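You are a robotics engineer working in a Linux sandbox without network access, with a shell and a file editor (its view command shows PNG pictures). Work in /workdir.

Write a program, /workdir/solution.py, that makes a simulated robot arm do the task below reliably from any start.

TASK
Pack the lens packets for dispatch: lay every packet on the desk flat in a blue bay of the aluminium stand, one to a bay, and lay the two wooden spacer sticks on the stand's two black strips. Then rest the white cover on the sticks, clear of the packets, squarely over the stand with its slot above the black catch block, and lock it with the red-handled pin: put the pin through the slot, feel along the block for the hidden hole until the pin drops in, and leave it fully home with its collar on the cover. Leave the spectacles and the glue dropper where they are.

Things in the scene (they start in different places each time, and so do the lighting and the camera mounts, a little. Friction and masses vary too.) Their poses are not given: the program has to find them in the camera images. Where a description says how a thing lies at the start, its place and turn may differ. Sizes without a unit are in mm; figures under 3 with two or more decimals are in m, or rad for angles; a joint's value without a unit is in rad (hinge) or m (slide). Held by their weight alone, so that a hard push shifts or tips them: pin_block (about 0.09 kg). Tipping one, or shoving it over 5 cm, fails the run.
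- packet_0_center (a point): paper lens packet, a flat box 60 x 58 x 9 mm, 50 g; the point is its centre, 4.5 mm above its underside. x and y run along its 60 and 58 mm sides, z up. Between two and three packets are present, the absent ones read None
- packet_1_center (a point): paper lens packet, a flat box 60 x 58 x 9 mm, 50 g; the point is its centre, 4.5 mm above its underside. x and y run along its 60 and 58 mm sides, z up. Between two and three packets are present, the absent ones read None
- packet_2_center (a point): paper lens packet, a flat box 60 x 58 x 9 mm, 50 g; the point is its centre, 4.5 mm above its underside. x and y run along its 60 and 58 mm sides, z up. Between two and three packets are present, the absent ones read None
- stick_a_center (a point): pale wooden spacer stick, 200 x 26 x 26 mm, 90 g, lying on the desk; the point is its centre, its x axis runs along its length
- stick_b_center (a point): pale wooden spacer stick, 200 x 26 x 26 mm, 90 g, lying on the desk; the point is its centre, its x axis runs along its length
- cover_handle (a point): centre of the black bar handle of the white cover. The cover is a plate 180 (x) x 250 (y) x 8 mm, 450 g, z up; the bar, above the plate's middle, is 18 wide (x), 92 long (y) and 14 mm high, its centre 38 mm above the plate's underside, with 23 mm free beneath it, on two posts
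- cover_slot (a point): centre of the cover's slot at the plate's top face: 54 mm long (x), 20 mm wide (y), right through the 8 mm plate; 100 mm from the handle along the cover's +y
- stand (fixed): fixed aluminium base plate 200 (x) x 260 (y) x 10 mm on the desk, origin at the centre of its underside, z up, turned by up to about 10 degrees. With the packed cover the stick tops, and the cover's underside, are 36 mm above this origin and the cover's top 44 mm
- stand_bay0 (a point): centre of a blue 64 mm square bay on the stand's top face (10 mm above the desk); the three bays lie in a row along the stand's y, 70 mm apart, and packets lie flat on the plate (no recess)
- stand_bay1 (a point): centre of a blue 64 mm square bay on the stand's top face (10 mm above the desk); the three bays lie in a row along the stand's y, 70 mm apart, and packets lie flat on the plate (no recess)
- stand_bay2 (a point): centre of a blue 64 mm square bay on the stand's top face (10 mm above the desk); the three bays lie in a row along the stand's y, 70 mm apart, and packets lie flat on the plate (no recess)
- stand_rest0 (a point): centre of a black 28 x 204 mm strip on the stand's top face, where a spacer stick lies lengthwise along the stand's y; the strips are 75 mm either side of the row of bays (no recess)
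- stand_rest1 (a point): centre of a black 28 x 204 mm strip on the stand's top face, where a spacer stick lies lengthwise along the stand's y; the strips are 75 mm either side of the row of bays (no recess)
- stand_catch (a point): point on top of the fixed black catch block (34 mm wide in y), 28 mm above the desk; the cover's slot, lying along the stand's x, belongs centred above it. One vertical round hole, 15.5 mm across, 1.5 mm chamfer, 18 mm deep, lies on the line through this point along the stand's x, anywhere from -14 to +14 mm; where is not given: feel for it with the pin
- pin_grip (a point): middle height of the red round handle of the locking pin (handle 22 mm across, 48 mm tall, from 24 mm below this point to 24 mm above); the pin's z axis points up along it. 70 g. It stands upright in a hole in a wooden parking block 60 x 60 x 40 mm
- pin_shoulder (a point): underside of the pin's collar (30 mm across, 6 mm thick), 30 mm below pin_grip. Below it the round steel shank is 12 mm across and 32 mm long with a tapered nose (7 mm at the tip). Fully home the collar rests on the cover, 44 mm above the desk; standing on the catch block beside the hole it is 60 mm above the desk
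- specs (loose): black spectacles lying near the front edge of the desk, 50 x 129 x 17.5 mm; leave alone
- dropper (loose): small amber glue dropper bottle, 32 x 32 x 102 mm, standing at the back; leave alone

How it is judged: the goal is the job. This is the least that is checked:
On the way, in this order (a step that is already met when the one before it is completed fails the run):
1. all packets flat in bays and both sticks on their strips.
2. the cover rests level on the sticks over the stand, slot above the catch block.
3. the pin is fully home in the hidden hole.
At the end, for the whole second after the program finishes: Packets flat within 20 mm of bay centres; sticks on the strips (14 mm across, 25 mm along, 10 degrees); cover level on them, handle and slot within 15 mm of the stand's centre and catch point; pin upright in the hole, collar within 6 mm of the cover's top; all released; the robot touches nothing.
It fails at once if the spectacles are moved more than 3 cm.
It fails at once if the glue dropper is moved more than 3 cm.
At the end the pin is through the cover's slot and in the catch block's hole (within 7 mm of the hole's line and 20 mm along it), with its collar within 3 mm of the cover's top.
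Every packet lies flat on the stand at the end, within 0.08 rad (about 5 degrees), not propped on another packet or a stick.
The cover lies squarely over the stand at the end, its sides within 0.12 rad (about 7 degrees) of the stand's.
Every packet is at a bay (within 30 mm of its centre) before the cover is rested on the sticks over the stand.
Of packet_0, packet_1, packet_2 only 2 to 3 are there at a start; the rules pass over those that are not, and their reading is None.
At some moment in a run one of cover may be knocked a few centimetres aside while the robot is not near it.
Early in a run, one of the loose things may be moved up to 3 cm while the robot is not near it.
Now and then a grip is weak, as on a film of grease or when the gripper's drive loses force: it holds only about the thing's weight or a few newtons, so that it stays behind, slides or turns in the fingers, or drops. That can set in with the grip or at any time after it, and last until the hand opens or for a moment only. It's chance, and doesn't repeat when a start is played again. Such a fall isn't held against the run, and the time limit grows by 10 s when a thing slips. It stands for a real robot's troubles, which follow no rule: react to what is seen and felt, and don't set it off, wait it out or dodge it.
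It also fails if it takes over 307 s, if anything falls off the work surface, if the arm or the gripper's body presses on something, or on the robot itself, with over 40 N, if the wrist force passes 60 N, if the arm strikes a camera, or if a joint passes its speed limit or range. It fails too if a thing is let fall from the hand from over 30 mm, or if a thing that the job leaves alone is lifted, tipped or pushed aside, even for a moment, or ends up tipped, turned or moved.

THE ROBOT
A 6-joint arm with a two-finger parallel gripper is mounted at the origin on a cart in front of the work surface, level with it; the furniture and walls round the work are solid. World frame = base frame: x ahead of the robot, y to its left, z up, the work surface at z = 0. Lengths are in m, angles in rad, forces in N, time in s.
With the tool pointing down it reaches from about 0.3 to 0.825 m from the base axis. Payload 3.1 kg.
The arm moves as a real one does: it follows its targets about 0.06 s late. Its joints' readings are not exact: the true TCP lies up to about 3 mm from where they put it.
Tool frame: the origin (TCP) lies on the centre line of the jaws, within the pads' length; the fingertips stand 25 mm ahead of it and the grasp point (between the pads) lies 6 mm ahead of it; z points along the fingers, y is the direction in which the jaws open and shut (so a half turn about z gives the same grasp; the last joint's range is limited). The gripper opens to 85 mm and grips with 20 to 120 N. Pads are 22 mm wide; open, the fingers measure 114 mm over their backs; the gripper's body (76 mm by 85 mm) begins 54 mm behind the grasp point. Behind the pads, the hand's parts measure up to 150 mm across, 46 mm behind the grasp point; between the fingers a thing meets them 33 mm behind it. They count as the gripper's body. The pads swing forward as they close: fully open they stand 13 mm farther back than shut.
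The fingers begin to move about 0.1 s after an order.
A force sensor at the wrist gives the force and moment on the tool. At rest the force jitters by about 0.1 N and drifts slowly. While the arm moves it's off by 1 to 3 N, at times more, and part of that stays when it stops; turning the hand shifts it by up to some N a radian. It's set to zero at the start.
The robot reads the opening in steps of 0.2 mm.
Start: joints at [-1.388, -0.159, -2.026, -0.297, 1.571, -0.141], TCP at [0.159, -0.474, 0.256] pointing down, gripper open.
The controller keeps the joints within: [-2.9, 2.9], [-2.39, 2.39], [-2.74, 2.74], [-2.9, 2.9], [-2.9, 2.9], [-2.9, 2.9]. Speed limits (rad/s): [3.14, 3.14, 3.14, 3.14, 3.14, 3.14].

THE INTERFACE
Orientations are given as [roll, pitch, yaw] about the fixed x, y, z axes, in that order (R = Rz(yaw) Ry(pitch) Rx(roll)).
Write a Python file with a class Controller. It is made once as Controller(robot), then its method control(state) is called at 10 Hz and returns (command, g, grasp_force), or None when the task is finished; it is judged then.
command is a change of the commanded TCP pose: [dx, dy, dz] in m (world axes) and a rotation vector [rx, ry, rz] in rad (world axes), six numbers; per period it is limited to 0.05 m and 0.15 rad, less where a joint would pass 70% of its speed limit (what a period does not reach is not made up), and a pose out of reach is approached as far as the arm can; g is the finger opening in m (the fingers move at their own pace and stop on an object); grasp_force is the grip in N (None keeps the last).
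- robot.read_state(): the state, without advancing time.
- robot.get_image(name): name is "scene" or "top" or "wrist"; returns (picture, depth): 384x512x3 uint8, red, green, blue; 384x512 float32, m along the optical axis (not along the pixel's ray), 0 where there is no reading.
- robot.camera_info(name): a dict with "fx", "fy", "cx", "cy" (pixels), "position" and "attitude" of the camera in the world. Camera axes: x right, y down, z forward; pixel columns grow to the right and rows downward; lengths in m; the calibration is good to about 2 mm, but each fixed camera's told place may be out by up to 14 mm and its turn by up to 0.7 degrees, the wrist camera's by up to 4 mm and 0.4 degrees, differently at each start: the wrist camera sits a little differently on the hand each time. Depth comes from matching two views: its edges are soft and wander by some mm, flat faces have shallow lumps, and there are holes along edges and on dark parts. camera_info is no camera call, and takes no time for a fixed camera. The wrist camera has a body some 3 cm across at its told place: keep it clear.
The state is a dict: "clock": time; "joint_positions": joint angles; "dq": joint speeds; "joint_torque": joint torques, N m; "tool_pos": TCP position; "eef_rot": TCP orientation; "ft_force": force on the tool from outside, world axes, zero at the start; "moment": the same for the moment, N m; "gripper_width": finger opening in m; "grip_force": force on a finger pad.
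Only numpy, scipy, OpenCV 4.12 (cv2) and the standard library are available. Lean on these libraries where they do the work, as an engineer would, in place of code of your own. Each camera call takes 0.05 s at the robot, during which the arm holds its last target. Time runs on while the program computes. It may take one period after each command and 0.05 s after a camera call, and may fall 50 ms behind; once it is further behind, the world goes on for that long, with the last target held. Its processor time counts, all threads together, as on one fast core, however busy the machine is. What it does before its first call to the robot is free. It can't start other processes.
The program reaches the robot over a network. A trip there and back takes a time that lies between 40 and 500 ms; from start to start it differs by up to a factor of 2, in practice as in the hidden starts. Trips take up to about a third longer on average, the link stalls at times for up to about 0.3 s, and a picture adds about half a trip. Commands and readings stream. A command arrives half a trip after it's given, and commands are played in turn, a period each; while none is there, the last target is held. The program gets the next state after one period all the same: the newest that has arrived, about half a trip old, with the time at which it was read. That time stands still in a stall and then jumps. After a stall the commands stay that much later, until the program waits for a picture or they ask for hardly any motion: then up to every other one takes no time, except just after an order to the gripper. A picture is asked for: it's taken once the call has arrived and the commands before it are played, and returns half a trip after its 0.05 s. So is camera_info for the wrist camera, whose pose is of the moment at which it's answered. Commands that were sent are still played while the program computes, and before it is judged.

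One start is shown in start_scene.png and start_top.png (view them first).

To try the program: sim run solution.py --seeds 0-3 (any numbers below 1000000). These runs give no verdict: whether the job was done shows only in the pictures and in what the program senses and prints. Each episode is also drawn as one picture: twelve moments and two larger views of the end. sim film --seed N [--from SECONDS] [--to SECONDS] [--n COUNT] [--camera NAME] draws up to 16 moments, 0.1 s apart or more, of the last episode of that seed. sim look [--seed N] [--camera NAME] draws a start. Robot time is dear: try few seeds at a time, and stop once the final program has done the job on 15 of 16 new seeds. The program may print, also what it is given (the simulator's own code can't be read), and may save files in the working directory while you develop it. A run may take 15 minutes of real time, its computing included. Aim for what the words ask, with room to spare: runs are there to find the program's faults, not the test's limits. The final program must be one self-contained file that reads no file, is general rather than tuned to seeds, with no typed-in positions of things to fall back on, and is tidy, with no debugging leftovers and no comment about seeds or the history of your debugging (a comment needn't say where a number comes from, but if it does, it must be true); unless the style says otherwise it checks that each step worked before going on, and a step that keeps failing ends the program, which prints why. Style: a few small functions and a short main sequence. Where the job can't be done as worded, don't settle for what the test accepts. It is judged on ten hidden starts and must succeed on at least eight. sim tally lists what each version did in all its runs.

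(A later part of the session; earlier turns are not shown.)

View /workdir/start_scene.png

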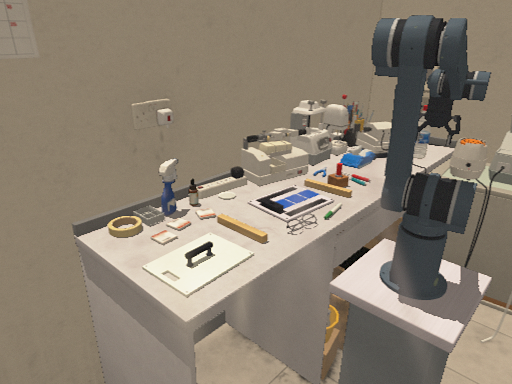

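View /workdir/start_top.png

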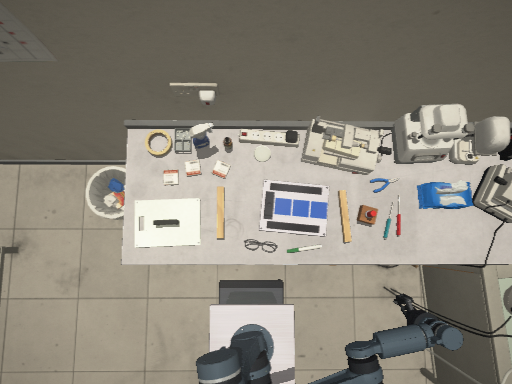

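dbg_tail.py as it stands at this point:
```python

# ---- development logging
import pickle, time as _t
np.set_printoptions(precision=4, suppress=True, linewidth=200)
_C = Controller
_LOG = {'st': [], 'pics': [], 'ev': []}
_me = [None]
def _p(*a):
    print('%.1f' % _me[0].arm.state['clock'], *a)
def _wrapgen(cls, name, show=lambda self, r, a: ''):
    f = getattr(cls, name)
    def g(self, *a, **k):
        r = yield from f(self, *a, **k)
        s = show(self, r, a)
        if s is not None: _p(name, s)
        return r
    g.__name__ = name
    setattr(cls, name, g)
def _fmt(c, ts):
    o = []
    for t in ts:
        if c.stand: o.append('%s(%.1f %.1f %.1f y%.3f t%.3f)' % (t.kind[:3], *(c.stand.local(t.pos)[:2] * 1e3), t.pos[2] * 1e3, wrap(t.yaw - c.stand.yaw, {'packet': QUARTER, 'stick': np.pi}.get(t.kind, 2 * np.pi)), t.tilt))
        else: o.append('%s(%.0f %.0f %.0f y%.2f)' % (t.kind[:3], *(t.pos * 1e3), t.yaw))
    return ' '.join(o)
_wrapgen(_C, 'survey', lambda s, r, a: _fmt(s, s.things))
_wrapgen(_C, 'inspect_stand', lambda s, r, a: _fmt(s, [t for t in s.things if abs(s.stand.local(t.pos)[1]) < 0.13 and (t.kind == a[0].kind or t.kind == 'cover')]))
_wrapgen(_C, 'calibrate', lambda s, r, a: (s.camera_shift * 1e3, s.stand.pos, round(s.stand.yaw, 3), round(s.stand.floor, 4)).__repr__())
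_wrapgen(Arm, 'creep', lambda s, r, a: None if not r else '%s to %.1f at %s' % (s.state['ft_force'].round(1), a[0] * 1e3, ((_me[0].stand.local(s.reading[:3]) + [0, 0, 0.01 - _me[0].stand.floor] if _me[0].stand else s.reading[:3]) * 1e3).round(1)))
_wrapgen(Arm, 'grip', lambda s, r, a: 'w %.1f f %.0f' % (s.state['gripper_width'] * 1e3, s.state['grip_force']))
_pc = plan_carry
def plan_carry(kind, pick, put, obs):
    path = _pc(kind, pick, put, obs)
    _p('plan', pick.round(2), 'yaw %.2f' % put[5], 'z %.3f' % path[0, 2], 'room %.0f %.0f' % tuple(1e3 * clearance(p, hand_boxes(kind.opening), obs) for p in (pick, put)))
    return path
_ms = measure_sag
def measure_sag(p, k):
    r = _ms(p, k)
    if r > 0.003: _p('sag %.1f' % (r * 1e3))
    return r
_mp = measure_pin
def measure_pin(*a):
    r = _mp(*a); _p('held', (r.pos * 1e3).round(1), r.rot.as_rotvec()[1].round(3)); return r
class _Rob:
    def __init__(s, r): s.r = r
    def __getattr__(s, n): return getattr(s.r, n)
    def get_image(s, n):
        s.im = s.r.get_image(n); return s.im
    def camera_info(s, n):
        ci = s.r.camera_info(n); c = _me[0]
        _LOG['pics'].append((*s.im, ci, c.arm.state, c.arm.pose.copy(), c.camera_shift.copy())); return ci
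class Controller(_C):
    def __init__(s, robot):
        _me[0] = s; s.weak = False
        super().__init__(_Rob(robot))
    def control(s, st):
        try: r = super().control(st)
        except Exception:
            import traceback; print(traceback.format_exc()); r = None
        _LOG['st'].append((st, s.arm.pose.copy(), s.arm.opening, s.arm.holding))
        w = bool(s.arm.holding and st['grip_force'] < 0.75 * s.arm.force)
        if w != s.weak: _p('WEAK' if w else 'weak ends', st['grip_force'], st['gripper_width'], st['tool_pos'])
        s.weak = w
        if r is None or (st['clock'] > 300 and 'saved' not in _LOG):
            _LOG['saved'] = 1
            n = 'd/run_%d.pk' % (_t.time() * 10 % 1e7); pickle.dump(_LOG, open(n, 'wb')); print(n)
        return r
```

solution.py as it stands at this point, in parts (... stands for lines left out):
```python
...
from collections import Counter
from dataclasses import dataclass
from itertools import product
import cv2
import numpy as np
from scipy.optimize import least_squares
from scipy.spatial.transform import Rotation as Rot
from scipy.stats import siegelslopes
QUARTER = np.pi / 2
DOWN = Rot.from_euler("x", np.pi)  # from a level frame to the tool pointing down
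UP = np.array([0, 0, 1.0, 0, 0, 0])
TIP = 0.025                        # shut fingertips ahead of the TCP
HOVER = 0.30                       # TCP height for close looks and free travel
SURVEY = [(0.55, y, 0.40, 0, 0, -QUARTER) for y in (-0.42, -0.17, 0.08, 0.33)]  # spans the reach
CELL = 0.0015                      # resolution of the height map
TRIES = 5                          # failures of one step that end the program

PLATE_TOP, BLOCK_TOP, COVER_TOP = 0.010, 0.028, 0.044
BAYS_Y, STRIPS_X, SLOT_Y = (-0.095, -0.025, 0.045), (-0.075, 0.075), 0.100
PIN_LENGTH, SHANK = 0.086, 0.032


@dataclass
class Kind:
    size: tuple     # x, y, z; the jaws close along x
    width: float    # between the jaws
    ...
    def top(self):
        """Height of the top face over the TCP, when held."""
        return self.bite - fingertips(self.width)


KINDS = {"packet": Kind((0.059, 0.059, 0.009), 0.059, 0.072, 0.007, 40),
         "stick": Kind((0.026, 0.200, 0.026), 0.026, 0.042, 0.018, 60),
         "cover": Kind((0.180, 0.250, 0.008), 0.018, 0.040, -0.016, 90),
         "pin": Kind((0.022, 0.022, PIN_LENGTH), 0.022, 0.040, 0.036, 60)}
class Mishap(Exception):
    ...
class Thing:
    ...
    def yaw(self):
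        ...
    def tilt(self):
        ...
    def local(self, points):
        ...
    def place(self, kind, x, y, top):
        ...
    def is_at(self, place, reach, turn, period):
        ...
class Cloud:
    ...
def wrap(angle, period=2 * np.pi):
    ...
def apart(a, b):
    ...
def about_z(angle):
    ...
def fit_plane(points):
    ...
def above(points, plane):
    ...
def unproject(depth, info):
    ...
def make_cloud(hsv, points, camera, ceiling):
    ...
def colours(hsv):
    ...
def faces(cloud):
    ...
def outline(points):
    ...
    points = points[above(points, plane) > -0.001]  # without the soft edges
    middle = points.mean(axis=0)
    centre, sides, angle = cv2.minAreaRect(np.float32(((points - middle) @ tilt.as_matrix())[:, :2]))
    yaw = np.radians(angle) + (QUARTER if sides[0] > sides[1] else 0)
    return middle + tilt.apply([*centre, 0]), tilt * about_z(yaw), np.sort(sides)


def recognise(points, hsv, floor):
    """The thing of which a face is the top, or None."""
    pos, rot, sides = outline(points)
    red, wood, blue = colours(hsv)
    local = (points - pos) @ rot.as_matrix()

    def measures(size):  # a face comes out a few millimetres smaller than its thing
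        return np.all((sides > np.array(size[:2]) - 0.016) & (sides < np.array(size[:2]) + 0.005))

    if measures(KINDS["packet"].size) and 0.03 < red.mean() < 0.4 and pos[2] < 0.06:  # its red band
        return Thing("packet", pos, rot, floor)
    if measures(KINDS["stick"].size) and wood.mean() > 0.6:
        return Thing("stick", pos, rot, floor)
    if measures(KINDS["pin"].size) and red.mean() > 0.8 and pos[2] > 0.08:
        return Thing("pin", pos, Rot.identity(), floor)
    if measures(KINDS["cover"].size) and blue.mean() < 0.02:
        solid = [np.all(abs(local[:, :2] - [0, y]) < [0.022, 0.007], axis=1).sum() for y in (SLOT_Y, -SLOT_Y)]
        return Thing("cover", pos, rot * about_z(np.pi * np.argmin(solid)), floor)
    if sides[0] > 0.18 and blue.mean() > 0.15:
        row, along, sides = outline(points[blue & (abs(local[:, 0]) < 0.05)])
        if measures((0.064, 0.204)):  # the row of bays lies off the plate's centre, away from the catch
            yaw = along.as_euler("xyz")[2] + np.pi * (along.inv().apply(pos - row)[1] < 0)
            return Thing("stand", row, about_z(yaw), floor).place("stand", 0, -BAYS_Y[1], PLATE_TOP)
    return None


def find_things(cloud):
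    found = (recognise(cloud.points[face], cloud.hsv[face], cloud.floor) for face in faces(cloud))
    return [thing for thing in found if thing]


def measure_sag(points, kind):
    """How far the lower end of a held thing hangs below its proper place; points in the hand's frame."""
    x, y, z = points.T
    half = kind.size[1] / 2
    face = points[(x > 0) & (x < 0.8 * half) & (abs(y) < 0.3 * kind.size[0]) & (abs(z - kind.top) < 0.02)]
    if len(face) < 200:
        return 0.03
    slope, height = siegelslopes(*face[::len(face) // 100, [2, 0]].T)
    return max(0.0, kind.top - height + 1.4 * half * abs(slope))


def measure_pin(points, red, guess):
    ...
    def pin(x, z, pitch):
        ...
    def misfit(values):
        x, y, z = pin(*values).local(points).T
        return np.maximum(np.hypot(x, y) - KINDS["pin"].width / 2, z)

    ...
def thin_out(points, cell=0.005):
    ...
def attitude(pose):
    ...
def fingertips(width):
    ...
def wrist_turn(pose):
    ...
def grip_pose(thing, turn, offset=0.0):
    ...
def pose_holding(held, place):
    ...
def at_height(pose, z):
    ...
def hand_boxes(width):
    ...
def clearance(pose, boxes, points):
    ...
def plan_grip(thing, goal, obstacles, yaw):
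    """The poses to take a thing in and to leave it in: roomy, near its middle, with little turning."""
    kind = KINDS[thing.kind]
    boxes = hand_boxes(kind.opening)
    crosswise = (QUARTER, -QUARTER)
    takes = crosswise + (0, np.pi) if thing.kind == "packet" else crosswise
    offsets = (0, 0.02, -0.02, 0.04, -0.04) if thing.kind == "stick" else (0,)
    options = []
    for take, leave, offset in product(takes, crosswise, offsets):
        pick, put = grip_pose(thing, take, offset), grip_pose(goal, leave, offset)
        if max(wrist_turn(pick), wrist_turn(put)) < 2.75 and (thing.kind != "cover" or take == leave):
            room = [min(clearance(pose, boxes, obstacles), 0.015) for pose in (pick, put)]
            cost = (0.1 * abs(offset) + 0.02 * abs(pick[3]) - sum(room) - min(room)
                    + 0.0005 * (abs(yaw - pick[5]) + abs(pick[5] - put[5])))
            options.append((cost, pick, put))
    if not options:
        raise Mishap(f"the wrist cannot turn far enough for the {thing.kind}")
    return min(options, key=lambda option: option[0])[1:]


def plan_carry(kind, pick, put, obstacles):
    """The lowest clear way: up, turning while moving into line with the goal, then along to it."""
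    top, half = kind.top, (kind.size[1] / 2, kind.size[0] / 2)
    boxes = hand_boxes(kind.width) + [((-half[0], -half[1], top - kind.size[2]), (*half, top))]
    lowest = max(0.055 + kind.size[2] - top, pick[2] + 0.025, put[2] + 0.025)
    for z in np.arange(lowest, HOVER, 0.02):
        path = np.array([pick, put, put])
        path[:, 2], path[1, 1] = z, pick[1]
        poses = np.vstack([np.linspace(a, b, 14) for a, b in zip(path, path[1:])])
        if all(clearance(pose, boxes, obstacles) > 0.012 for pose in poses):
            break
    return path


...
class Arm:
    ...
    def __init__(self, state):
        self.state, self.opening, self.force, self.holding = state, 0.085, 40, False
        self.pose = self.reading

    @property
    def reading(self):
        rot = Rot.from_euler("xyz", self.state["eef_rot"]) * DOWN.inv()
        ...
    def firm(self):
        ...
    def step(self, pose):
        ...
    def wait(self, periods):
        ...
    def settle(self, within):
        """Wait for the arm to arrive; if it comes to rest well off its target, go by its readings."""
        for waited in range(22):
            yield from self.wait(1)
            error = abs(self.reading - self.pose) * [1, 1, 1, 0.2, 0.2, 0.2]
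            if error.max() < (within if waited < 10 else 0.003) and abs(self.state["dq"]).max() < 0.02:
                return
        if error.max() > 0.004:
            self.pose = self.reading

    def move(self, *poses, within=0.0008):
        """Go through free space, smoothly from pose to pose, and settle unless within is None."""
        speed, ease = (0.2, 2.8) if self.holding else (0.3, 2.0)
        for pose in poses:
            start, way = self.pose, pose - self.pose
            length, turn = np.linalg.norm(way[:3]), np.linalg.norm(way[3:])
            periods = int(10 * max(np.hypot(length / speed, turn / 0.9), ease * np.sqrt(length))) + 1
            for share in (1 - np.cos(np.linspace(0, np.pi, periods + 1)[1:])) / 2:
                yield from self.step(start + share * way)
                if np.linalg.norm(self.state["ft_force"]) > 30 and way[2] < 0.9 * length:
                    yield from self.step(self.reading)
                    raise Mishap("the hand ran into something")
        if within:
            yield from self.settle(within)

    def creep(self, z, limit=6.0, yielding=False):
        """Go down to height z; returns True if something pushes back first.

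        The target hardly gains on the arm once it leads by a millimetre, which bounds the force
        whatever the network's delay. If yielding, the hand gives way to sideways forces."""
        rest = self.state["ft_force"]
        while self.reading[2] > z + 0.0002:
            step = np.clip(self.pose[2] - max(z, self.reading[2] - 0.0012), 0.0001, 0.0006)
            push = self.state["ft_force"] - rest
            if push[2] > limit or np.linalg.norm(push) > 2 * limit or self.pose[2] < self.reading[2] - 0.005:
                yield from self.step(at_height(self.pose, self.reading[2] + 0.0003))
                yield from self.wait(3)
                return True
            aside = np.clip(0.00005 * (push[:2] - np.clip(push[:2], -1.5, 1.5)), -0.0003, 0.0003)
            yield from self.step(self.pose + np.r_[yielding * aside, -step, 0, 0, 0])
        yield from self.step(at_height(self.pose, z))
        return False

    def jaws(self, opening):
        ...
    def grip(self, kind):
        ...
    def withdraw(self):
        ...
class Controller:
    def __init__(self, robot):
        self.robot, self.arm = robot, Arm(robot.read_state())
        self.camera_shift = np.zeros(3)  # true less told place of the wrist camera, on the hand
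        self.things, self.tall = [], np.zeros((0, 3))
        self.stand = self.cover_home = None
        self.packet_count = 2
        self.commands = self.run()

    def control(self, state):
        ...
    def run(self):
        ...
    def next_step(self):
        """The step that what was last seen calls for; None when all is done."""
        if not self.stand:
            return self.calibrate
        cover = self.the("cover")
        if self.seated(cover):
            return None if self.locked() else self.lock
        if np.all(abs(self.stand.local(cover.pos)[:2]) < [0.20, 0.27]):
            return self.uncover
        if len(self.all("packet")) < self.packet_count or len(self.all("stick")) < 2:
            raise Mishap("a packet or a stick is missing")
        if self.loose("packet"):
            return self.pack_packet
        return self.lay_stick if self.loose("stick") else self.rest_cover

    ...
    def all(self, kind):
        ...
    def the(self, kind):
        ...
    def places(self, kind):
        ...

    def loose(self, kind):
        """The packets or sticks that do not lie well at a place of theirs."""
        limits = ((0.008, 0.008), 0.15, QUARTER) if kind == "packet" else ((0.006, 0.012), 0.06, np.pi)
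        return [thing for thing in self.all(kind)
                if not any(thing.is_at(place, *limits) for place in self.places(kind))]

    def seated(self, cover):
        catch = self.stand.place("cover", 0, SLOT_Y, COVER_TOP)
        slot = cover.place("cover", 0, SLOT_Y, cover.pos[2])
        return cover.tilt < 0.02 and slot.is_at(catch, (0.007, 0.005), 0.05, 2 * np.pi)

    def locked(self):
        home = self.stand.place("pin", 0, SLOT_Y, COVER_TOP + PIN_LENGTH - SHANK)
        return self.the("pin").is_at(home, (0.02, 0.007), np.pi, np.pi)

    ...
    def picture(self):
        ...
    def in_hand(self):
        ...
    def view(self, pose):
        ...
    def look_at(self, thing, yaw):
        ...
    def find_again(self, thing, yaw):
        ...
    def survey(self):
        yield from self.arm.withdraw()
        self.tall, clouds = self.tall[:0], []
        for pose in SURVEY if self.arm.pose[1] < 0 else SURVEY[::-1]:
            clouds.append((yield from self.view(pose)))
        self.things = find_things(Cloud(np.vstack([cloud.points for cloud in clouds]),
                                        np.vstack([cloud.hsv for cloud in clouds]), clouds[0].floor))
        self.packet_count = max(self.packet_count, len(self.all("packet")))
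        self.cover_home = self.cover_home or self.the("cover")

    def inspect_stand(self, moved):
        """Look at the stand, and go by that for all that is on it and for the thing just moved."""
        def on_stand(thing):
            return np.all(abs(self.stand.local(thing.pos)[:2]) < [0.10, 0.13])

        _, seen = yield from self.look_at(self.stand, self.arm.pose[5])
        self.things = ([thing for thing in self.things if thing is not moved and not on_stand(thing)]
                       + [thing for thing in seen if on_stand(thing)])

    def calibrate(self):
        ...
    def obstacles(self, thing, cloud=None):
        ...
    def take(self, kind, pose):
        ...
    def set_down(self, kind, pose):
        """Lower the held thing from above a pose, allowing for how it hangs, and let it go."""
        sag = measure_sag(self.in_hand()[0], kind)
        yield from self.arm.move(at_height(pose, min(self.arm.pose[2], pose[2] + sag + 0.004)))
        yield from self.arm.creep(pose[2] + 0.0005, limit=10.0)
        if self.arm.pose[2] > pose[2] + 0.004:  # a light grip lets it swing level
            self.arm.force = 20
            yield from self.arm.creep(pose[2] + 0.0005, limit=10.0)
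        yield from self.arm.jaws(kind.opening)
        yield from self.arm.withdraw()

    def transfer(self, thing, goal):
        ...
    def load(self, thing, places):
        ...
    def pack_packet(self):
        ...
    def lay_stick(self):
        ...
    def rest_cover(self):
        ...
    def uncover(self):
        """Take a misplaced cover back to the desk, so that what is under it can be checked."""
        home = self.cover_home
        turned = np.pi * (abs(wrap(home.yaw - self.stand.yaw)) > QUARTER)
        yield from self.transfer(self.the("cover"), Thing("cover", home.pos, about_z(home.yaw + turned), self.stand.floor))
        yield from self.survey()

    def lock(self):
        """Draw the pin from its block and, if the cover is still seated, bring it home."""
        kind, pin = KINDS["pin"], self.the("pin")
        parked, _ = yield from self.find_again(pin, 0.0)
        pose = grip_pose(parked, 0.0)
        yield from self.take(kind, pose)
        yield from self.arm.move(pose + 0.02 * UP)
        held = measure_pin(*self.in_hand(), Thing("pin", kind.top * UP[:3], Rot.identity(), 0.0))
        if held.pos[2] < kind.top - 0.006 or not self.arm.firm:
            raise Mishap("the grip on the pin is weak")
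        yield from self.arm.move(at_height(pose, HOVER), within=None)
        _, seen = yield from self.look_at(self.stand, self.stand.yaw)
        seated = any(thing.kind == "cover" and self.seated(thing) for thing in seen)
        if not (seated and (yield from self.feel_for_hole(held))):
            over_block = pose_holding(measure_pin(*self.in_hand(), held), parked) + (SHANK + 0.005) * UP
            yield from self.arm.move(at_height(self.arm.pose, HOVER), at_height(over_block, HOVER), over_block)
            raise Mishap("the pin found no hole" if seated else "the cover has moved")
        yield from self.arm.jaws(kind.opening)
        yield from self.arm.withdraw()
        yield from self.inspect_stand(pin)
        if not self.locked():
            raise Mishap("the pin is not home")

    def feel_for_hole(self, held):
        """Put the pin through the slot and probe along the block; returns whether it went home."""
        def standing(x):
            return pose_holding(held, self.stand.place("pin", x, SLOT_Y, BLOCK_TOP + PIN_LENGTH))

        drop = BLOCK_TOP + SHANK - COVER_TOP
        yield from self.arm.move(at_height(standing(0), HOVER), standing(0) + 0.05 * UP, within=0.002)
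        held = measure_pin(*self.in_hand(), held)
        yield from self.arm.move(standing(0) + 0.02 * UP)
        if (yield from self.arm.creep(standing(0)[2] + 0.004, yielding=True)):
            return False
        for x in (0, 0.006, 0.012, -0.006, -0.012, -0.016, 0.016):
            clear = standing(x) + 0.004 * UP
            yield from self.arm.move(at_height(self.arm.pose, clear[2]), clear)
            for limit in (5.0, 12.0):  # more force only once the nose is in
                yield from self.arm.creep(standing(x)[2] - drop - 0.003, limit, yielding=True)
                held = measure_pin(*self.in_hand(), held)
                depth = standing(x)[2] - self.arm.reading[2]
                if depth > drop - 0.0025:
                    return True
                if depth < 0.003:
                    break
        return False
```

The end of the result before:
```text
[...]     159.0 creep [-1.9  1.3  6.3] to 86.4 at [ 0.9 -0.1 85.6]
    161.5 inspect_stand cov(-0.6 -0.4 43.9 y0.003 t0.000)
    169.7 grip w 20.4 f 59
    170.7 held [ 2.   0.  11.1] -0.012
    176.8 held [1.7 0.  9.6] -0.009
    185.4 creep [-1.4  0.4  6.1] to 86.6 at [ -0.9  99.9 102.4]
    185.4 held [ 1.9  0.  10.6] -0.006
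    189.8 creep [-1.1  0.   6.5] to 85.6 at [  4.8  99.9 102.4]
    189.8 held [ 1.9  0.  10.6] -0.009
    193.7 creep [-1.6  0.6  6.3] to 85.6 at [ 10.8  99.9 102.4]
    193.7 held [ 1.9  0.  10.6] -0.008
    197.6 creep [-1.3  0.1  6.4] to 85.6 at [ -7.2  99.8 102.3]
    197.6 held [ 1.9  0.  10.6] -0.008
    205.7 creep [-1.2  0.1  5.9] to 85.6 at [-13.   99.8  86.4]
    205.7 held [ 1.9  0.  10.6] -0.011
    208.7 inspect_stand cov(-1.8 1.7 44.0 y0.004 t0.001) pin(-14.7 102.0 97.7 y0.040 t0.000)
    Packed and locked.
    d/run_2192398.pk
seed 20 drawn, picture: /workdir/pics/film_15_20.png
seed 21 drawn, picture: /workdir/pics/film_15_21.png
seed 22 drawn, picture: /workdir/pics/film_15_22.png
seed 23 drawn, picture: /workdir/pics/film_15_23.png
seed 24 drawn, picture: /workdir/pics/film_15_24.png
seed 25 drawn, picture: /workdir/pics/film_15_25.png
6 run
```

```bash
cd /workdir; python3 - <<'E'
s=open('solution.py').read()
def rep(a,b):
    global s
    assert s.count(a)==1,a
    s=s.replace(a,b)
def between(a,b,new):
    global s
    i=s.index(a); j=s.index(b,i) if b else len(s)
    s=s[:i]+new+s[j:]
rep("PIN_LENGTH, SHANK = 0.086, 0.032","PIN_LENGTH, HANDLE, SHANK = 0.086, 0.048, 0.032")
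rep('''def recognise(points, hsv, floor):
    """The thing of which a face is the top, or None."""
    pos, rot, sides = outline(points)
    red, wood, blue = colours(hsv)
''','''def fallen_pin(cloud, ridge):
    """The pin, if a red ridge is its handle lying on its side."""
    pos, rot, sides = outline(ridge)
    if not (sides[0] < 0.018 and HANDLE - 0.014 < sides[1] < HANDLE + 0.004 and pos[2] > 0.022):
        return None
    x, y, z = ((cloud.points - pos) @ rot.as_matrix()).T
    shank = y[(abs(x) < 0.006) & (abs(y) > 0.03) & (abs(y) < 0.055) & (abs(z + 0.005) < 0.005)]
    if len(shank) < 20:
        return None
    axis = rot.apply([0, -np.sign(shank.mean()), 0])
    rot = Rot.from_euler("yz", [np.arccos(axis[2]), np.arctan2(axis[1], axis[0])])
    return Thing("pin", pos + rot.apply([KINDS["pin"].width / 2, 0, HANDLE / 2]), rot, cloud.floor)


def recognise(cloud, face):
    """The thing of which a face is the top, or None."""
    points, floor = cloud.points[face], cloud.floor
    pos, rot, sides = outline(points)
    red, wood, blue = colours(cloud.hsv[face])
''')
rep('''    if measures(KINDS["pin"].size) and red.mean() > 0.8 and pos[2] > 0.08:
        return Thing("pin", pos, Rot.identity(), floor)
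''','''    if measures(KINDS["pin"].size) and red.mean() > 0.8 and pos[2] > 0.08:
        return Thing("pin", pos, Rot.identity(), floor)
    if red.mean() > 0.5:
        return fallen_pin(cloud, points[red])
''')
rep("recognise(cloud.points[face], cloud.hsv[face], cloud.floor)","recognise(cloud, face)")
rep("np.maximum(np.hypot(x, y) - KINDS[\"pin\"].width / 2, z)","np.maximum(np.hypot(x, y) - KINDS[\"pin\"].width / 2, abs(z + HANDLE / 2) - HANDLE / 2)")
rep('''def plan_carry(''','''def plan_pin_grip(pin):
    """How the pin is to sit in the hand, and the pose to take it in.

    A fallen pin is taken at a slant, so that tilting the hand the other way stands it up."""
    kind = KINDS["pin"]
    if pin.tilt < 0.1:
        held = Thing("pin", kind.top * UP[:3], Rot.identity(), 0.0)
        return held, pose_holding(held, pin)
    for slant, turn in ((1.05, 0), (-1.05, np.pi)):
        rot = Rot.from_euler("y", slant)
        held = Thing("pin", rot.apply([0, 0, HANDLE / 2]) + (0.006 - TIP) * UP[:3], rot, 0.0)
        pose = pose_holding(held, Thing("pin", pin.pos, pin.rot * about_z(turn), pin.floor))
        if wrist_turn(pose) < 2.5:
            break
    return held, pose


def pin_pose(held, place):
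    """The pose that stands the held pin at a place; a slanted hand leans to the left."""
    turn = -QUARTER * np.sign(np.round(held.rot.as_rotvec()[1]))
    return pose_holding(held, Thing("pin", place.pos, place.rot * about_z(turn), place.floor))


def plan_carry(''')
rep('''        self.pose = self.reading

    @property
    def reading''','''        self.pose = self.reading
        self.free_force = state["ft_force"]  # what the wrist reads with nothing touched

    @property
    def reading''')
rep('''            yield from self.settle(within)
''','''            yield from self.settle(within)
            self.free_force = self.state["ft_force"]
''')
between('''        rest = self.state["ft_force"]
        while''','''        yield from self.step(at_height(self.pose, z))''','''        while self.reading[2] > z + 0.0002:
            push = self.state["ft_force"] - self.free_force
            if push[2] > limit or np.linalg.norm(push) > 20 or self.pose[2] < self.reading[2] - 0.005:
                yield from self.step(at_height(self.pose, self.reading[2] + 0.0003))
                yield from self.wait(3)
                return True
            aside = yielding * np.clip(0.0001 * (push[:2] - np.clip(push[:2], -2, 2)), -0.0003, 0.0003)
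            down = np.clip(self.pose[2] - max(z, self.reading[2] - 0.0012), 0.0001, 0.0006)
            yield from self.step(self.pose + np.r_[aside, -0.0001 if aside.any() else -down, 0, 0, 0])
''')
rep('''            yield from self.arm.creep(pose[2] + 0.0005, limit=10.0)
        yield from self.arm.jaws''','''            yield from self.arm.creep(pose[2] + 0.0005, limit=14.0)
        yield from self.arm.jaws''')
rep("self.stand = self.cover_home = None","self.stand = self.cover_home = self.pin_home = None")
rep('''        if np.all(abs(self.stand.local(cover.pos)[:2]) < [0.20, 0.27]):
            return self.uncover
''','''        if self.over_stand(cover):
            return self.lock if self.locked() else self.uncover
''')
rep('''    def seated(self''','''    def over_stand(self, cover):
        """Whether the cover is on the stand, wholly or in part."""
        return cover.pos[2] > 0.0105 and apart(cover, self.stand) < 0.3

    def seated(self''')
rep('''        self.cover_home = self.cover_home or self.the("cover")
''','''        self.cover_home = self.cover_home or self.the("cover")
        if self.stand and apart(self.the("cover"), self.stand) < 0.04:
            yield from self.inspect_stand(self.the("cover"))
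''')
between('    def lock(self):','        yield from self.arm.jaws(kind.opening)\n        yield from self.arm.withdraw()\n        yield from self.inspect_stand(pin)','''    def draw_pin(self):
        """Take the pin and lift it; returns how it sits in the hand."""
        pin, _ = yield from self.find_again(self.the("pin"), 0.0)
        planned, pose = plan_pin_grip(pin)
        yield from self.take(KINDS["pin"], pose)
        yield from self.arm.move(pose + 0.02 * UP)
        held = measure_pin(*self.in_hand(), planned)
        self.pin_home = self.pin_home or pin.place("pin", held.pos[0], 0, pin.pos[2])
        if apart(held, planned) > 0.012 or not self.arm.firm:
            raise Mishap("the grip on the pin is weak")
        yield from self.arm.move(at_height(pose, HOVER), within=None)
        return held

    def lock(self):
        """Bring the pin home if the cover is still seated; if not, it goes back to its block."""
        pin = self.the("pin")
        held = yield from self.draw_pin()
        _, seen = yield from self.look_at(self.stand, self.stand.yaw)
        seated = any(thing.kind == "cover" and self.seated(thing) for thing in seen)
        if not (seated and (yield from self.feel_for_hole(held))):
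            over_block = pin_pose(measure_pin(*self.in_hand(), held), self.pin_home) + (SHANK + 0.004) * UP
            yield from self.arm.move(at_height(self.arm.pose, HOVER), at_height(over_block, HOVER), over_block)
            raise Mishap("the pin found no hole" if seated else "the cover has moved")
''')
rep('''        yield from self.arm.jaws(kind.opening)
        yield from self.arm.withdraw()
        yield from self.inspect_stand(pin)''','''        yield from self.arm.jaws(KINDS["pin"].opening)
        yield from self.arm.withdraw()
        yield from self.inspect_stand(pin)''')
rep("return pose_holding(held, self.stand.place(","return pin_pose(held, self.stand.place(")
open('solution.py','w').write(s)

s=open('dbg_tail.py').read()
rep("        s.weak = w\n","""        s.weak = w
        if s.arm.holding:
            s.t0 = getattr(s, 't0', None) or st['clock']
            k = {40: 'packet', 90: 'cover'}.get(s.arm.force) or ('stick' if st['gripper_width'] > 0.023 else 'pin')
            if DROPS.get(k) and st['clock'] - s.t0 > DROPS[k]:
                DROPS[k] = None; s.drop = 4; s.dw = st['gripper_width'] + 0.006; _p('FORCED DROP', k, st['tool_pos'])
        else: s.t0 = None
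        if getattr(s, 'drop', 0) and r:
            s.drop -= 1; r = (r[0], s.dw, r[2])
""")
open('dbg_tail.py','w').write(s)
E
cat > go.sh <<'E'
cd /workdir; (cat solution.py; echo "DROPS = dict($2)"; cat dbg_tail.py; echo "$3") > dbg.py; sim run dbg.py --seeds $1
E
bash go.sh 21 "pin=3.2, packet=3.3"
```

```text
seed 21: stopped at 219.32 s: the arm or the gripper's body pressed on something with over 40 N (arm wrist2 on wall_y1_c0) (219.32 s, 1.97 s of it while the program computed)
  peaks (forces smoothed over 0.04 s; joint_speed as a share of its limit): {'wrist_N': 41.75, 'joint_speed': 0.7}
  printed:
    9.1 survey cov(417 324 8 y0.14) sti(408 -372 26 y2.00) sti(508 73 26 y1.42) sta(542 -119 10 y-0.13) pin(552 -390 94 y0.00) pac(599 335 9 y1.46) pac(623 186 9 y2.11)
    20.9 creep [-15.4   3.1  16.1] to 29.7 at [ 541.8 -118.1   36.1]
    22.4 calibrate (array([-1.7322, -1.1413, -2.5752]), array([ 0.5415, -0.1181,  0.01  ]), np.float64(-0.124), np.float64(0.0012))
    24.1 plan [0.62 0.18 0.02 0.   0.   2.1 ] yaw 1.45 z 0.077 room 48 79
    29.1 grip w 58.7 f 45
    32.5 FORCED DROP packet [0.5302 0.0321 0.0773]
    32.7 WEAK 27.29453355073929 0.05913 [ 0.5295 -0.0296  0.0773]
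    pack_packet: the thing slipped out of the hand
    33.5 weak ends 0.0 0.0 [ 0.5288 -0.2127  0.0775]
    43.5 survey cov(-213.2 360.0 8.0 y0.261 t0.000) sti(-102.8 -267.7 25.9 y-1.019 t0.001) sti(-57.3 186.1 25.9 y1.554 t0.011) sta(-0.5 0.3 10.0 y-0.004 t0.000) pac(-19.7 45.4 18.6 y-0.024 t0.003) pin(42.2 -266.7 93.5 y0.124 t0.000) pac(0.3 458.8 8.6 y0.025 t0.004)
    45.9 plan [ 0.53 -0.07  0.03  0.    0.   -1.76] yaw -1.70 z 0.077 room 112 51
    50.9 grip w 58.7 f 43
    51.9 WEAK 0.0 0.027813 [ 0.5276 -0.0706  0.057 ]
    pack_packet: the thing slipped out of the hand
    52.1 weak ends 0.0 0.0 [ 0.5275 -0.0706  0.0647]
    60.1 survey cov(-213.5 360.3 8.0 y0.260 t0.001) sti(-101.7 -266.6 26.0 y-1.023 t0.016) sti(-56.8 186.4 25.8 y1.551 t0.008) sta(-0.5 0.8 10.0 y-0.003 t0.000) pac(-21.4 47.0 18.6 y-0.064 t0.003) pin(42.8 -266.1 93.6 y0.124 t0.000) pac(0.2 459.2 8.6 y0.048 t0.005)
    62.6 plan [ 0.53 -0.07  0.03  0.    0.   -1.77] yaw -1.70 z 0.077 room 112 50
    67.9 grip w 58.7 f 45
    71.2 WEAK 0.0 0.056502000000000004 [ 0.5296 -0.213   0.0769]
    pack_packet: the thing slipped out of the hand
    71.5 weak ends 0.0 0.0 [ 0.5311 -0.2137  0.0516]
    78.9 survey cov(-213.5 360.1 8.0 y0.263 t0.001) sti(-101.9 -267.1 26.0 y-1.014 t0.012) sti(-56.8 186.3 25.9 y1.554 t0.011) sta(-0.5 0.8 10.0 y-0.002 t0.000) pac(-9.7 -93.3 18.6 y-0.016 t0.005) pin(43.5 -266.8 93.6 y0.124 t0.000) pac(0.8 459.0 8.7 y0.032 t0.002)
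    81.5 plan [ 0.52 -0.21  0.03  0.    0.   -1.72] yaw -1.70 z 0.077 room 51 50
    86.8 grip w 58.7 f 44
    93.8 inspect_stand pac(-1.1 -95.7 18.7 y-0.008 t0.000)
    96.0 plan [ 0.6   0.34  0.02  0.    0.   -1.66] yaw -1.70 z 0.077 room 91 86
    100.5 grip w 58.7 f 45
    110.0 inspect_stand pac(-0.9 -95.7 18.7 y-0.002 t0.000) pac(-0.8 -23.8 18.6 y-0.003 t0.003)
    112.4 plan [ 0.51  0.07  0.03  0.    0.   -0.15] yaw -1.70 z 0.087 room 1000 31
    117.1 grip w 24.5 f 63
    127.1 inspect_stand sti(74.7 -2.3 35.9 y0.002 t0.001)
    129.1 plan [ 0.41 -0.37  0.03  0.    0.   -2.71] yaw -1.70 z 0.087 room 72 1000
    134.0 grip w 24.5 f 63
    143.8 inspect_stand sti(-77.0 1.1 35.9 y-0.003 t0.001) sti(75.4 -1.1 35.9 y0.009 t0.002)
    146.8 plan [ 0.37  0.26  0.05  0.    0.   -1.43] yaw -1.70 z 0.111 room 1000 90
    152.8 grip w 16.0 f 90
    158.0 sag 3.2
    161.6 creep [-2.2  0.8  7. ] to 86.4 at [ 0.8 -0.  85.9]
    163.7 inspect_stand cov(0.2 1.7 43.9 y0.007 t0.000)
    171.6 grip w 20.6 f 59
    172.6 held [ 1.8  0.  11.2] -0.009
    174.9 FORCED DROP pin [ 0.5485 -0.3586  0.301 ]
    175.3 WEAK 0.0 0.026499 [ 0.5501 -0.2613  0.3023]
    lock: the thing slipped out of the hand
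    175.8 weak ends 0.0 0.000657 [ 0.5527 -0.1349  0.303 ]
    187.3 inspect_stand cov(-1.9 1.9 43.9 y-0.001 t0.001)
    187.3 survey pin(216.8 -1.7 9.4 y-2.444 t1.671) cov(-1.9 1.9 43.9 y-0.001 t0.001)
    195.2 grip w 23.9 f 57
    lock: the hand ran into something
    195.9 creep [-11.    2.7  26.8] to 25.0 at [183.2  -5.6  25.8]
    209.6 inspect_stand cov(-1.8 2.0 43.9 y-0.001 t0.000)
    209.6 survey pin(201.7 6.5 9.1 y-2.829 t1.697) cov(-1.8 2.0 43.9 y-0.001 t0.000)
    219.0 grip w 26.5 f 68
seed 21 drawn, picture: /workdir/pics/film_16_21.png
1 run
```

```bash
cd /workdir; sim film --seed 21 --from 174.5 --to 177 --n 8 --camera top;  sim film --seed 21 --from 190 --to 219.3 --n 16 --camera scene; sim film --seed 21 --from 49.5 --to 53 --n 8 --camera wrist
```

```text
picture: /workdir/pics/part_0_21.png
picture: /workdir/pics/part_1_21.png
picture: /workdir/pics/part_2_21.png
```

View /workdir/pics/part_0_21.png

View /workdir/pics/part_1_21.png

View /workdir/pics/part_2_21.png

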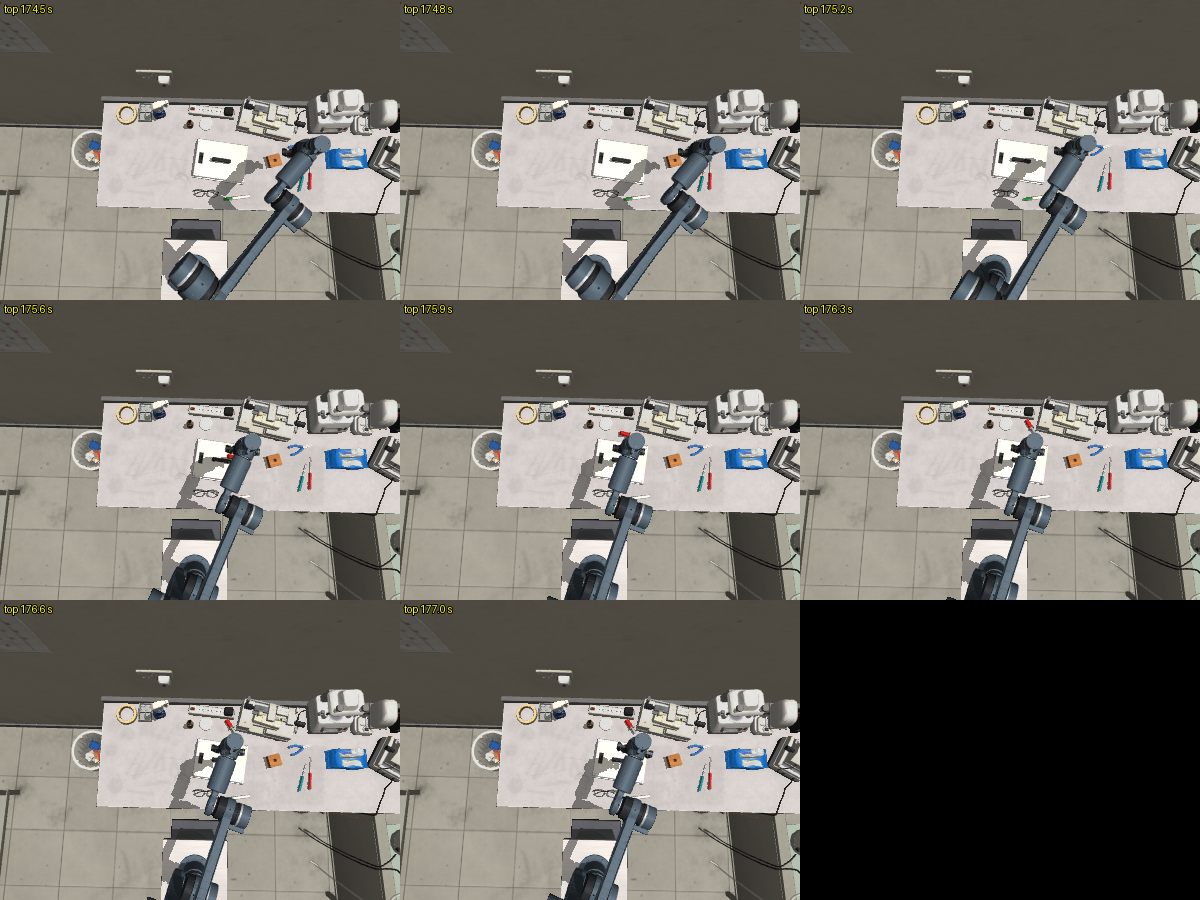

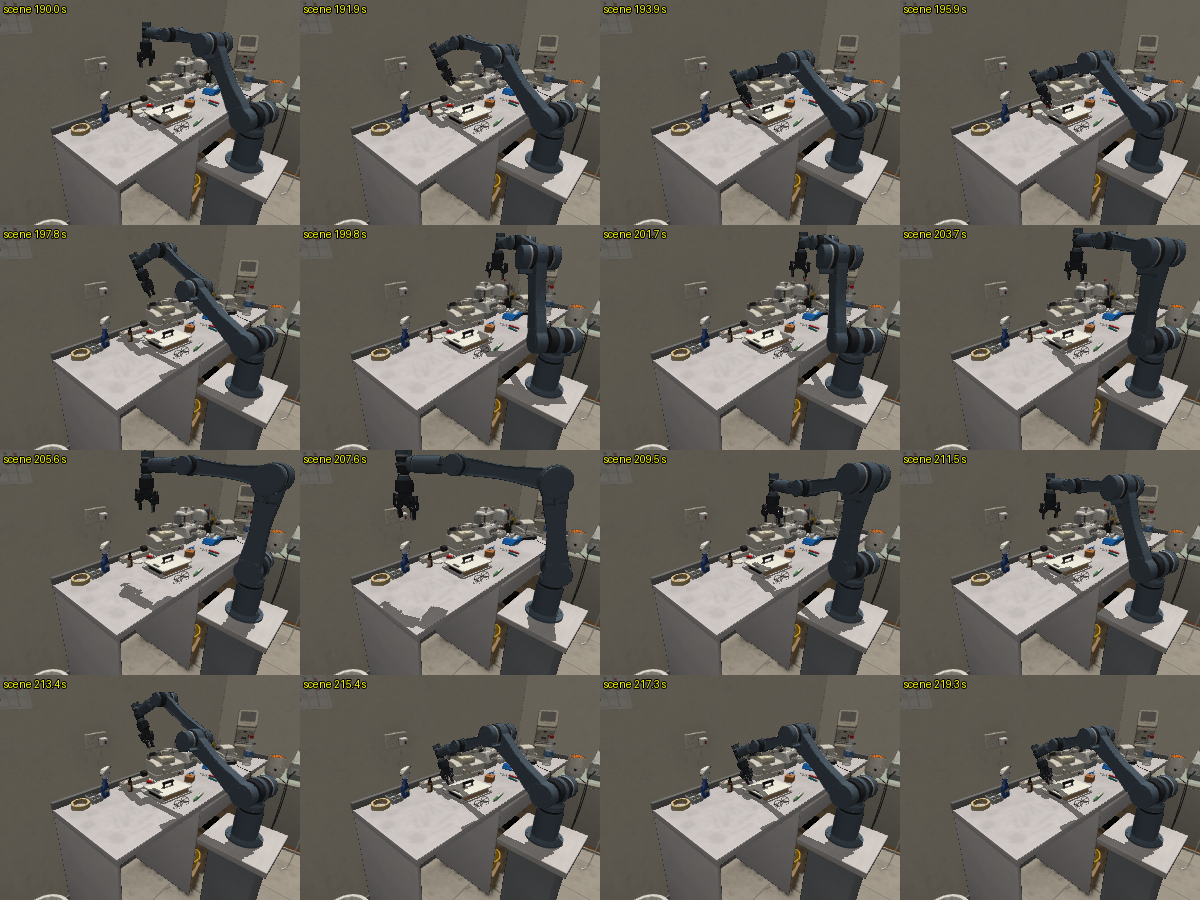

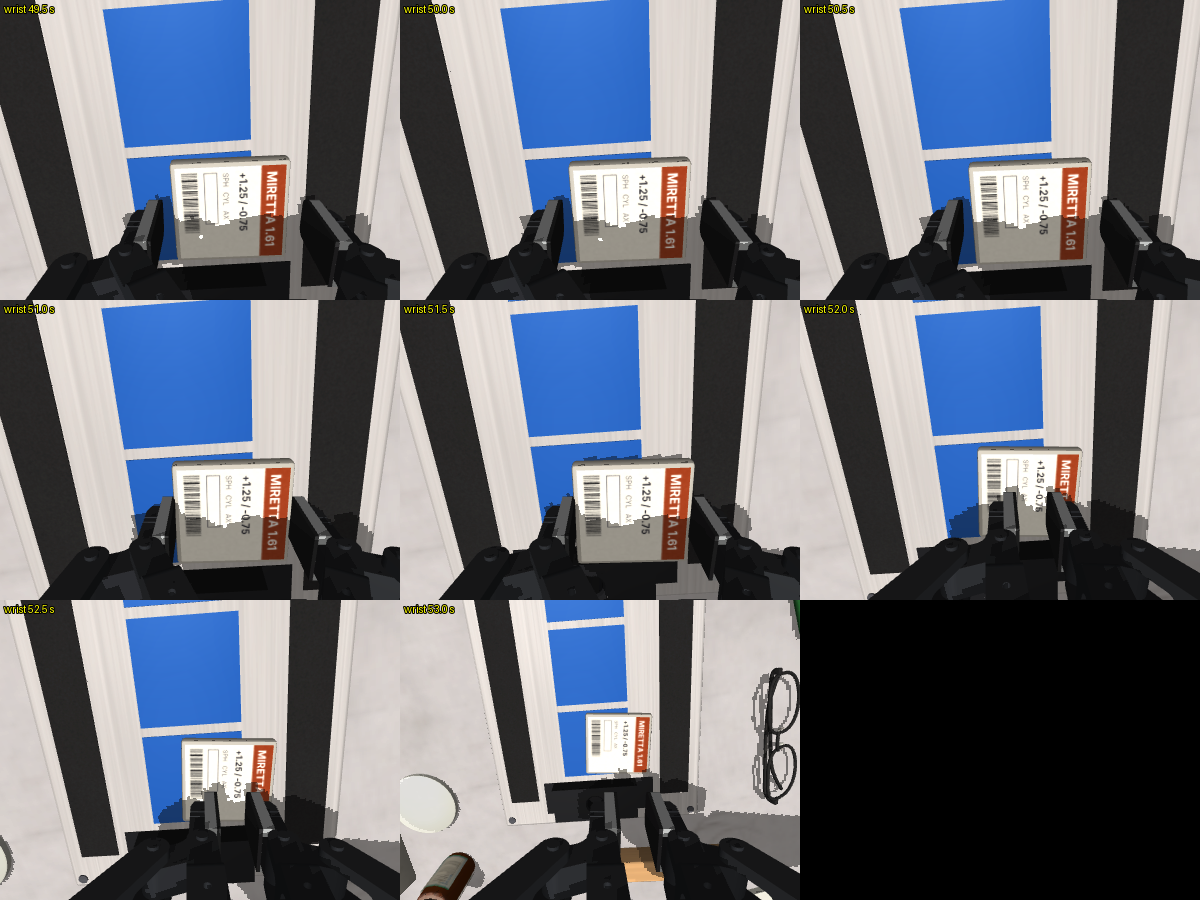

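```bash
cd /workdir; python3 - <<'E'
s=open('solution.py').read()
def rep(a,b):
    global s
    assert s.count(a)==1,a
    s=s.replace(a,b)
def between(a,b,new):
    global s
    i=s.index(a); j=s.index(b,i) if b else len(s)
    s=s[:i]+new+s[j:]
rep('''0.022, 0.040, 0.036, 60)}''','''0.022, 0.040, 0.036, 60),
         "fallen pin": Kind((0.022, HANDLE, 0.026), 0.022, 0.040, 0.019, 60)}''')
between('''    """The pin, if a red ridge''','''def recognise''','''    """The pin, if a red ridge is its handle lying on its side; y points away from the shank."""
    pos, rot, sides = outline(ridge)
    x, y, z = ((cloud.points - pos) @ rot.as_matrix()).T
    shank = y[(abs(x) < 0.006) & (abs(y) > 0.03) & (abs(y) < 0.055) & (abs(z + 0.005) < 0.005)]
    if sides[0] > 0.018 or not -0.014 < sides[1] - HANDLE < 0.004 or pos[2] < 0.021 or len(shank) < 20:
        return None
    axis = rot.apply([0, -np.sign(shank.mean()), 0])
    rot = Rot.from_euler("xz", [np.arcsin(axis[2]), np.arctan2(-axis[0], axis[1])])
    return Thing("fallen pin", pos, rot, cloud.floor)


''')
rep('''        if max(wrist_turn(pick), wrist_turn(put)) < 2.75 and (thing.kind != "cover" or take == leave):
            room = [min(clearance(pose, boxes, obstacles), 0.015) for pose in (pick, put)]
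''','''        room = [min(clearance(pose, boxes, obstacles), 0.015) for pose in (pick, put)]
        if (max(wrist_turn(pick), wrist_turn(put)) < 2.75 and min(room) > -0.006
                and (take == leave or thing.kind in ("packet", "stick"))):
''')
rep('the wrist cannot turn far enough for the {thing.kind}','there is no way to take the {thing.kind}')
between('def plan_pin_grip(','def pin_pose(','''def plan_pin_grip(pin):
    """How the pin is to sit in the hand, and the pose to take it in.

    A fallen pin is taken at a slant, so that tilting the hand the other way stands it up."""
    kind = KINDS["pin"]
    held = Thing("pin", kind.top * UP[:3], Rot.identity(), 0.0)
    if pin.kind == "fallen pin":
        held.rot = Rot.from_euler("y", np.pi / 3)
        held.pos = held.rot.apply([0, 0, HANDLE / 2]) + (0.006 - TIP) * UP[:3]
        pin = Thing("pin", pin.pos + pin.rot.apply([0, HANDLE / 2, -kind.width / 2]),
                    pin.rot * Rot.from_euler("yz", [QUARTER, QUARTER]), pin.floor)
    return held, pose_holding(held, pin)


''')
rep('''    turn = -QUARTER * np.sign(np.round(held.rot.as_rotvec()[1]))
''','''    turn = -QUARTER if held.tilt > 0.6 else 0.0
''')
rep("return None if self.locked() else self.lock\n        if self.over","return None if self.locked() else self.lock\n        if self.over")
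rep('''        return self.the("pin").is_at(home, (0.02, 0.007), np.pi, np.pi)''','''        return any(pin.is_at(home, (0.02, 0.007), np.pi, np.pi) for pin in self.all("pin"))''')
rep('''    def inspect_stand(self, moved):
        """Look at the stand, and go by that for all that is on it and for the thing just moved."""''','''    def inspect_stand(self, moved):
        """Look at the stand, and go by that for all that is on it and for the thing just moved."""''')
between('    def draw_pin(self):','    def feel_for_hole','''    def draw_pin(self, pin):
        """Take the pin and lift it; returns how it sits in the hand."""
        if pin.kind == "fallen pin":  # the slanted hand needs room, as where the cover lay
            spot = Thing(pin.kind, np.r_[self.cover_home.pos[:2], 0.027], about_z(np.pi), self.stand.floor)
            if apart(pin, spot) > 0.05 or abs(wrap(pin.yaw - spot.yaw)) > 0.4:
                yield from self.transfer(pin, spot)
                pin = spot
        pin, _ = yield from self.find_again(pin, 0.0 if pin.kind == "pin" else -QUARTER)
        planned, pose = plan_pin_grip(pin)
        yield from self.take(KINDS["pin"], pose)
        yield from self.arm.move(pose + 0.02 * UP)
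        held = measure_pin(*self.in_hand(), planned)
        self.pin_home = self.pin_home or pin.place("pin", held.pos[0], 0, pin.pos[2])
        if apart(held, planned) > 0.012 or not self.arm.firm:
            raise Mishap("the grip on the pin is weak")
        yield from self.arm.move(at_height(pose, PIN_TRAVEL), within=None)
        return held

    def lock(self):
        """Bring the pin home if the slot is still above the catch; if not, it goes back to its block."""
        pin = self.the("pin" if self.all("pin") or not self.all("fallen pin") else "fallen pin")
        held = yield from self.draw_pin(pin)
        catch = self.stand.place("cover", 0, SLOT_Y, COVER_TOP)
        yaw = pin_pose(held, catch)[5]
        x, y, _ = catch.pos + about_z(yaw).apply([-0.03, 0, 0])
        ready = slot_is_at(catch, (yield from self.view((x, y, PIN_TRAVEL, 0, 0, yaw))))
        if not (ready and (yield from self.feel_for_hole(held))):
            over_block = pin_pose(measure_pin(*self.in_hand(), held), self.pin_home) + (SHANK + 0.004) * UP
            yield from self.arm.move(at_height(self.arm.pose, PIN_TRAVEL), at_height(over_block, PIN_TRAVEL), over_block)
            raise Mishap("the pin found no hole" if ready else "the cover has moved")
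        yield from self.arm.jaws(KINDS["pin"].opening)
        yield from self.arm.withdraw()
        yield from self.inspect_stand(pin)
        if not self.locked():
            raise Mishap("the pin is not home")

''')
rep('''        yield from self.arm.move(at_height(standing(0), HOVER), standing(0) + 0.05 * UP, within=0.002)
        held = measure_pin(*self.in_hand(), held)
        yield from self.arm.move(standing(0) + 0.02 * UP)
''','''        held = measure_pin(*self.in_hand(), held)
        yield from self.arm.move(standing(0) + 0.05 * UP, standing(0) + 0.02 * UP)
''')
rep('''def measure_sag(''','''def slot_is_at(place, cloud):
    """Whether the cover's top is seen on both sides of a place, and is open between them."""
    x, y, z = place.local(cloud.points).T
    y = y[(abs(x) < 0.017) & (abs(z) < 0.002)]
    before, within, behind = (np.sum(abs(y - middle) < 0.004) for middle in (-0.018, 0, 0.018))
    return min(before, behind) > 100 + 10 * within


def measure_sag(''')
rep('''SURVEY = ''','''PIN_TRAVEL = 0.17                  # TCP height at which the held pin clears the cover's handle
SURVEY = ''')
open('solution.py','w').write(s)
s=open('dbg_tail.py').read()
rep("if r is None or (st['clock'] > 300 and 'saved' not in _LOG):","if r is None or (st['clock'] > 300 and 'saved' not in _LOG):")
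open('dbg_tail.py','w').write(s)
E
bash go.sh 24 "pin=3.0"
```

```text
seed 24: ran (159.71 s, 0.78 s of it while the program computed)
  peaks (forces smoothed over 0.04 s; joint_speed as a share of its limit): {'wrist_N': 16.3, 'joint_speed': 0.48}
  printed:
    9.4 survey cov(476 308 8 y1.25) sti(484 84 26 y1.55) sti(492 -357 26 y1.63) sta(545 -133 10 y0.00) pin(498 -458 94 y0.00) pac(624 92 9 y1.41) pac(643 185 9 y2.97)
    20.9 creep [-9.7  2.7 11.9] to 27.1 at [ 542.8 -131.2   36.2]
    22.5 calibrate (array([-2.8146, -3.5412,  0.056 ]), array([ 0.5424, -0.1311,  0.01  ]), np.float64(0.002), np.float64(0.0012))
    24.3 plan [ 0.62  0.09  0.02  0.    0.   -0.16] yaw -1.57 z 0.077 room 26 56
    31.2 grip w 56.7 f 45
    41.7 inspect_stand pac(-1.5 -95.7 18.6 y-0.001 t0.005)
    43.7 plan [ 0.64  0.19  0.02  0.    0.   -1.75] yaw -1.57 z 0.077 room 36 75
    49.5 grip w 56.7 f 45
    55.1 WEAK 24.43855583667755 0.056721 [ 0.5443 -0.1573  0.0568]
    55.2 weak ends 42.353695034980774 0.055626 [ 0.5434 -0.1569  0.047 ]
    57.4 creep [ 0.  -0.4  8.1] to 33.5 at [  1.4 -25.5  37. ]
    60.0 creep [ 1.2 -0.1  8.3] to 33.5 at [  1.5 -25.5  37. ]
    62.3 inspect_stand pac(-1.2 -95.5 18.7 y-0.002 t0.002) pac(-0.5 -24.1 18.7 y-0.002 t0.004)
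    65.0 plan [ 0.48  0.08  0.03  0.    0.   -0.03] yaw -1.57 z 0.087 room 1000 30
    70.3 grip w 24.5 f 63
    81.2 inspect_stand sti(75.1 0.2 35.9 y-0.002 t0.003)
    84.1 plan [ 0.49 -0.36  0.03  0.    0.   -3.08] yaw -1.57 z 0.147 room 16 1000
    89.2 grip w 24.5 f 63
    100.5 inspect_stand sti(-76.3 0.1 35.9 y0.001 t0.000) sti(75.9 -0.3 35.9 y-0.002 t0.005)
    104.8 plan [ 0.41  0.33  0.05  0.    0.   -0.32] yaw -1.57 z 0.111 room 1000 78
    111.9 grip w 16.0 f 90
    118.0 sag 8.0
    122.0 creep [-2.6  1.5  6.6] to 86.4 at [ 1.  -0.2 90.6]
    122.0 FORCED DROP pin [ 0.5434 -0.1313  0.0918]
    122.3 WEAK 0.0 0.021462000000000002 [ 0.5428 -0.1311  0.0909]
    122.7 weak ends 22.874649167060852 0.01752 [ 0.5429 -0.1309  0.0904]
    124.1 creep [-3.2  1.2 10.7] to 86.4 at [ 1.2 -0.1 89.2]
    126.2 inspect_stand cov(0.4 -0.7 43.9 y-0.002 t0.000)
    134.7 grip w 20.6 f 59
    135.8 held [ 2.1  0.  11.3] 0.003
    139.5 held [ 1.7  0.  10.9] -0.001
    154.9 creep [-1.7 -0.3  6.6] to 85.3 at [ 3.  99.9 86.1]
    154.9 held [ 1.8  0.  11. ] -0.001
    157.8 inspect_stand cov(-1.1 -0.4 44.0 y-0.002 t0.000) pin(1.7 102.1 97.9 y-0.002 t0.000)
    Packed and locked.
    d/run_2202228.pk
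seed 24 drawn, picture: /workdir/pics/film_17_24.png
1 run
```

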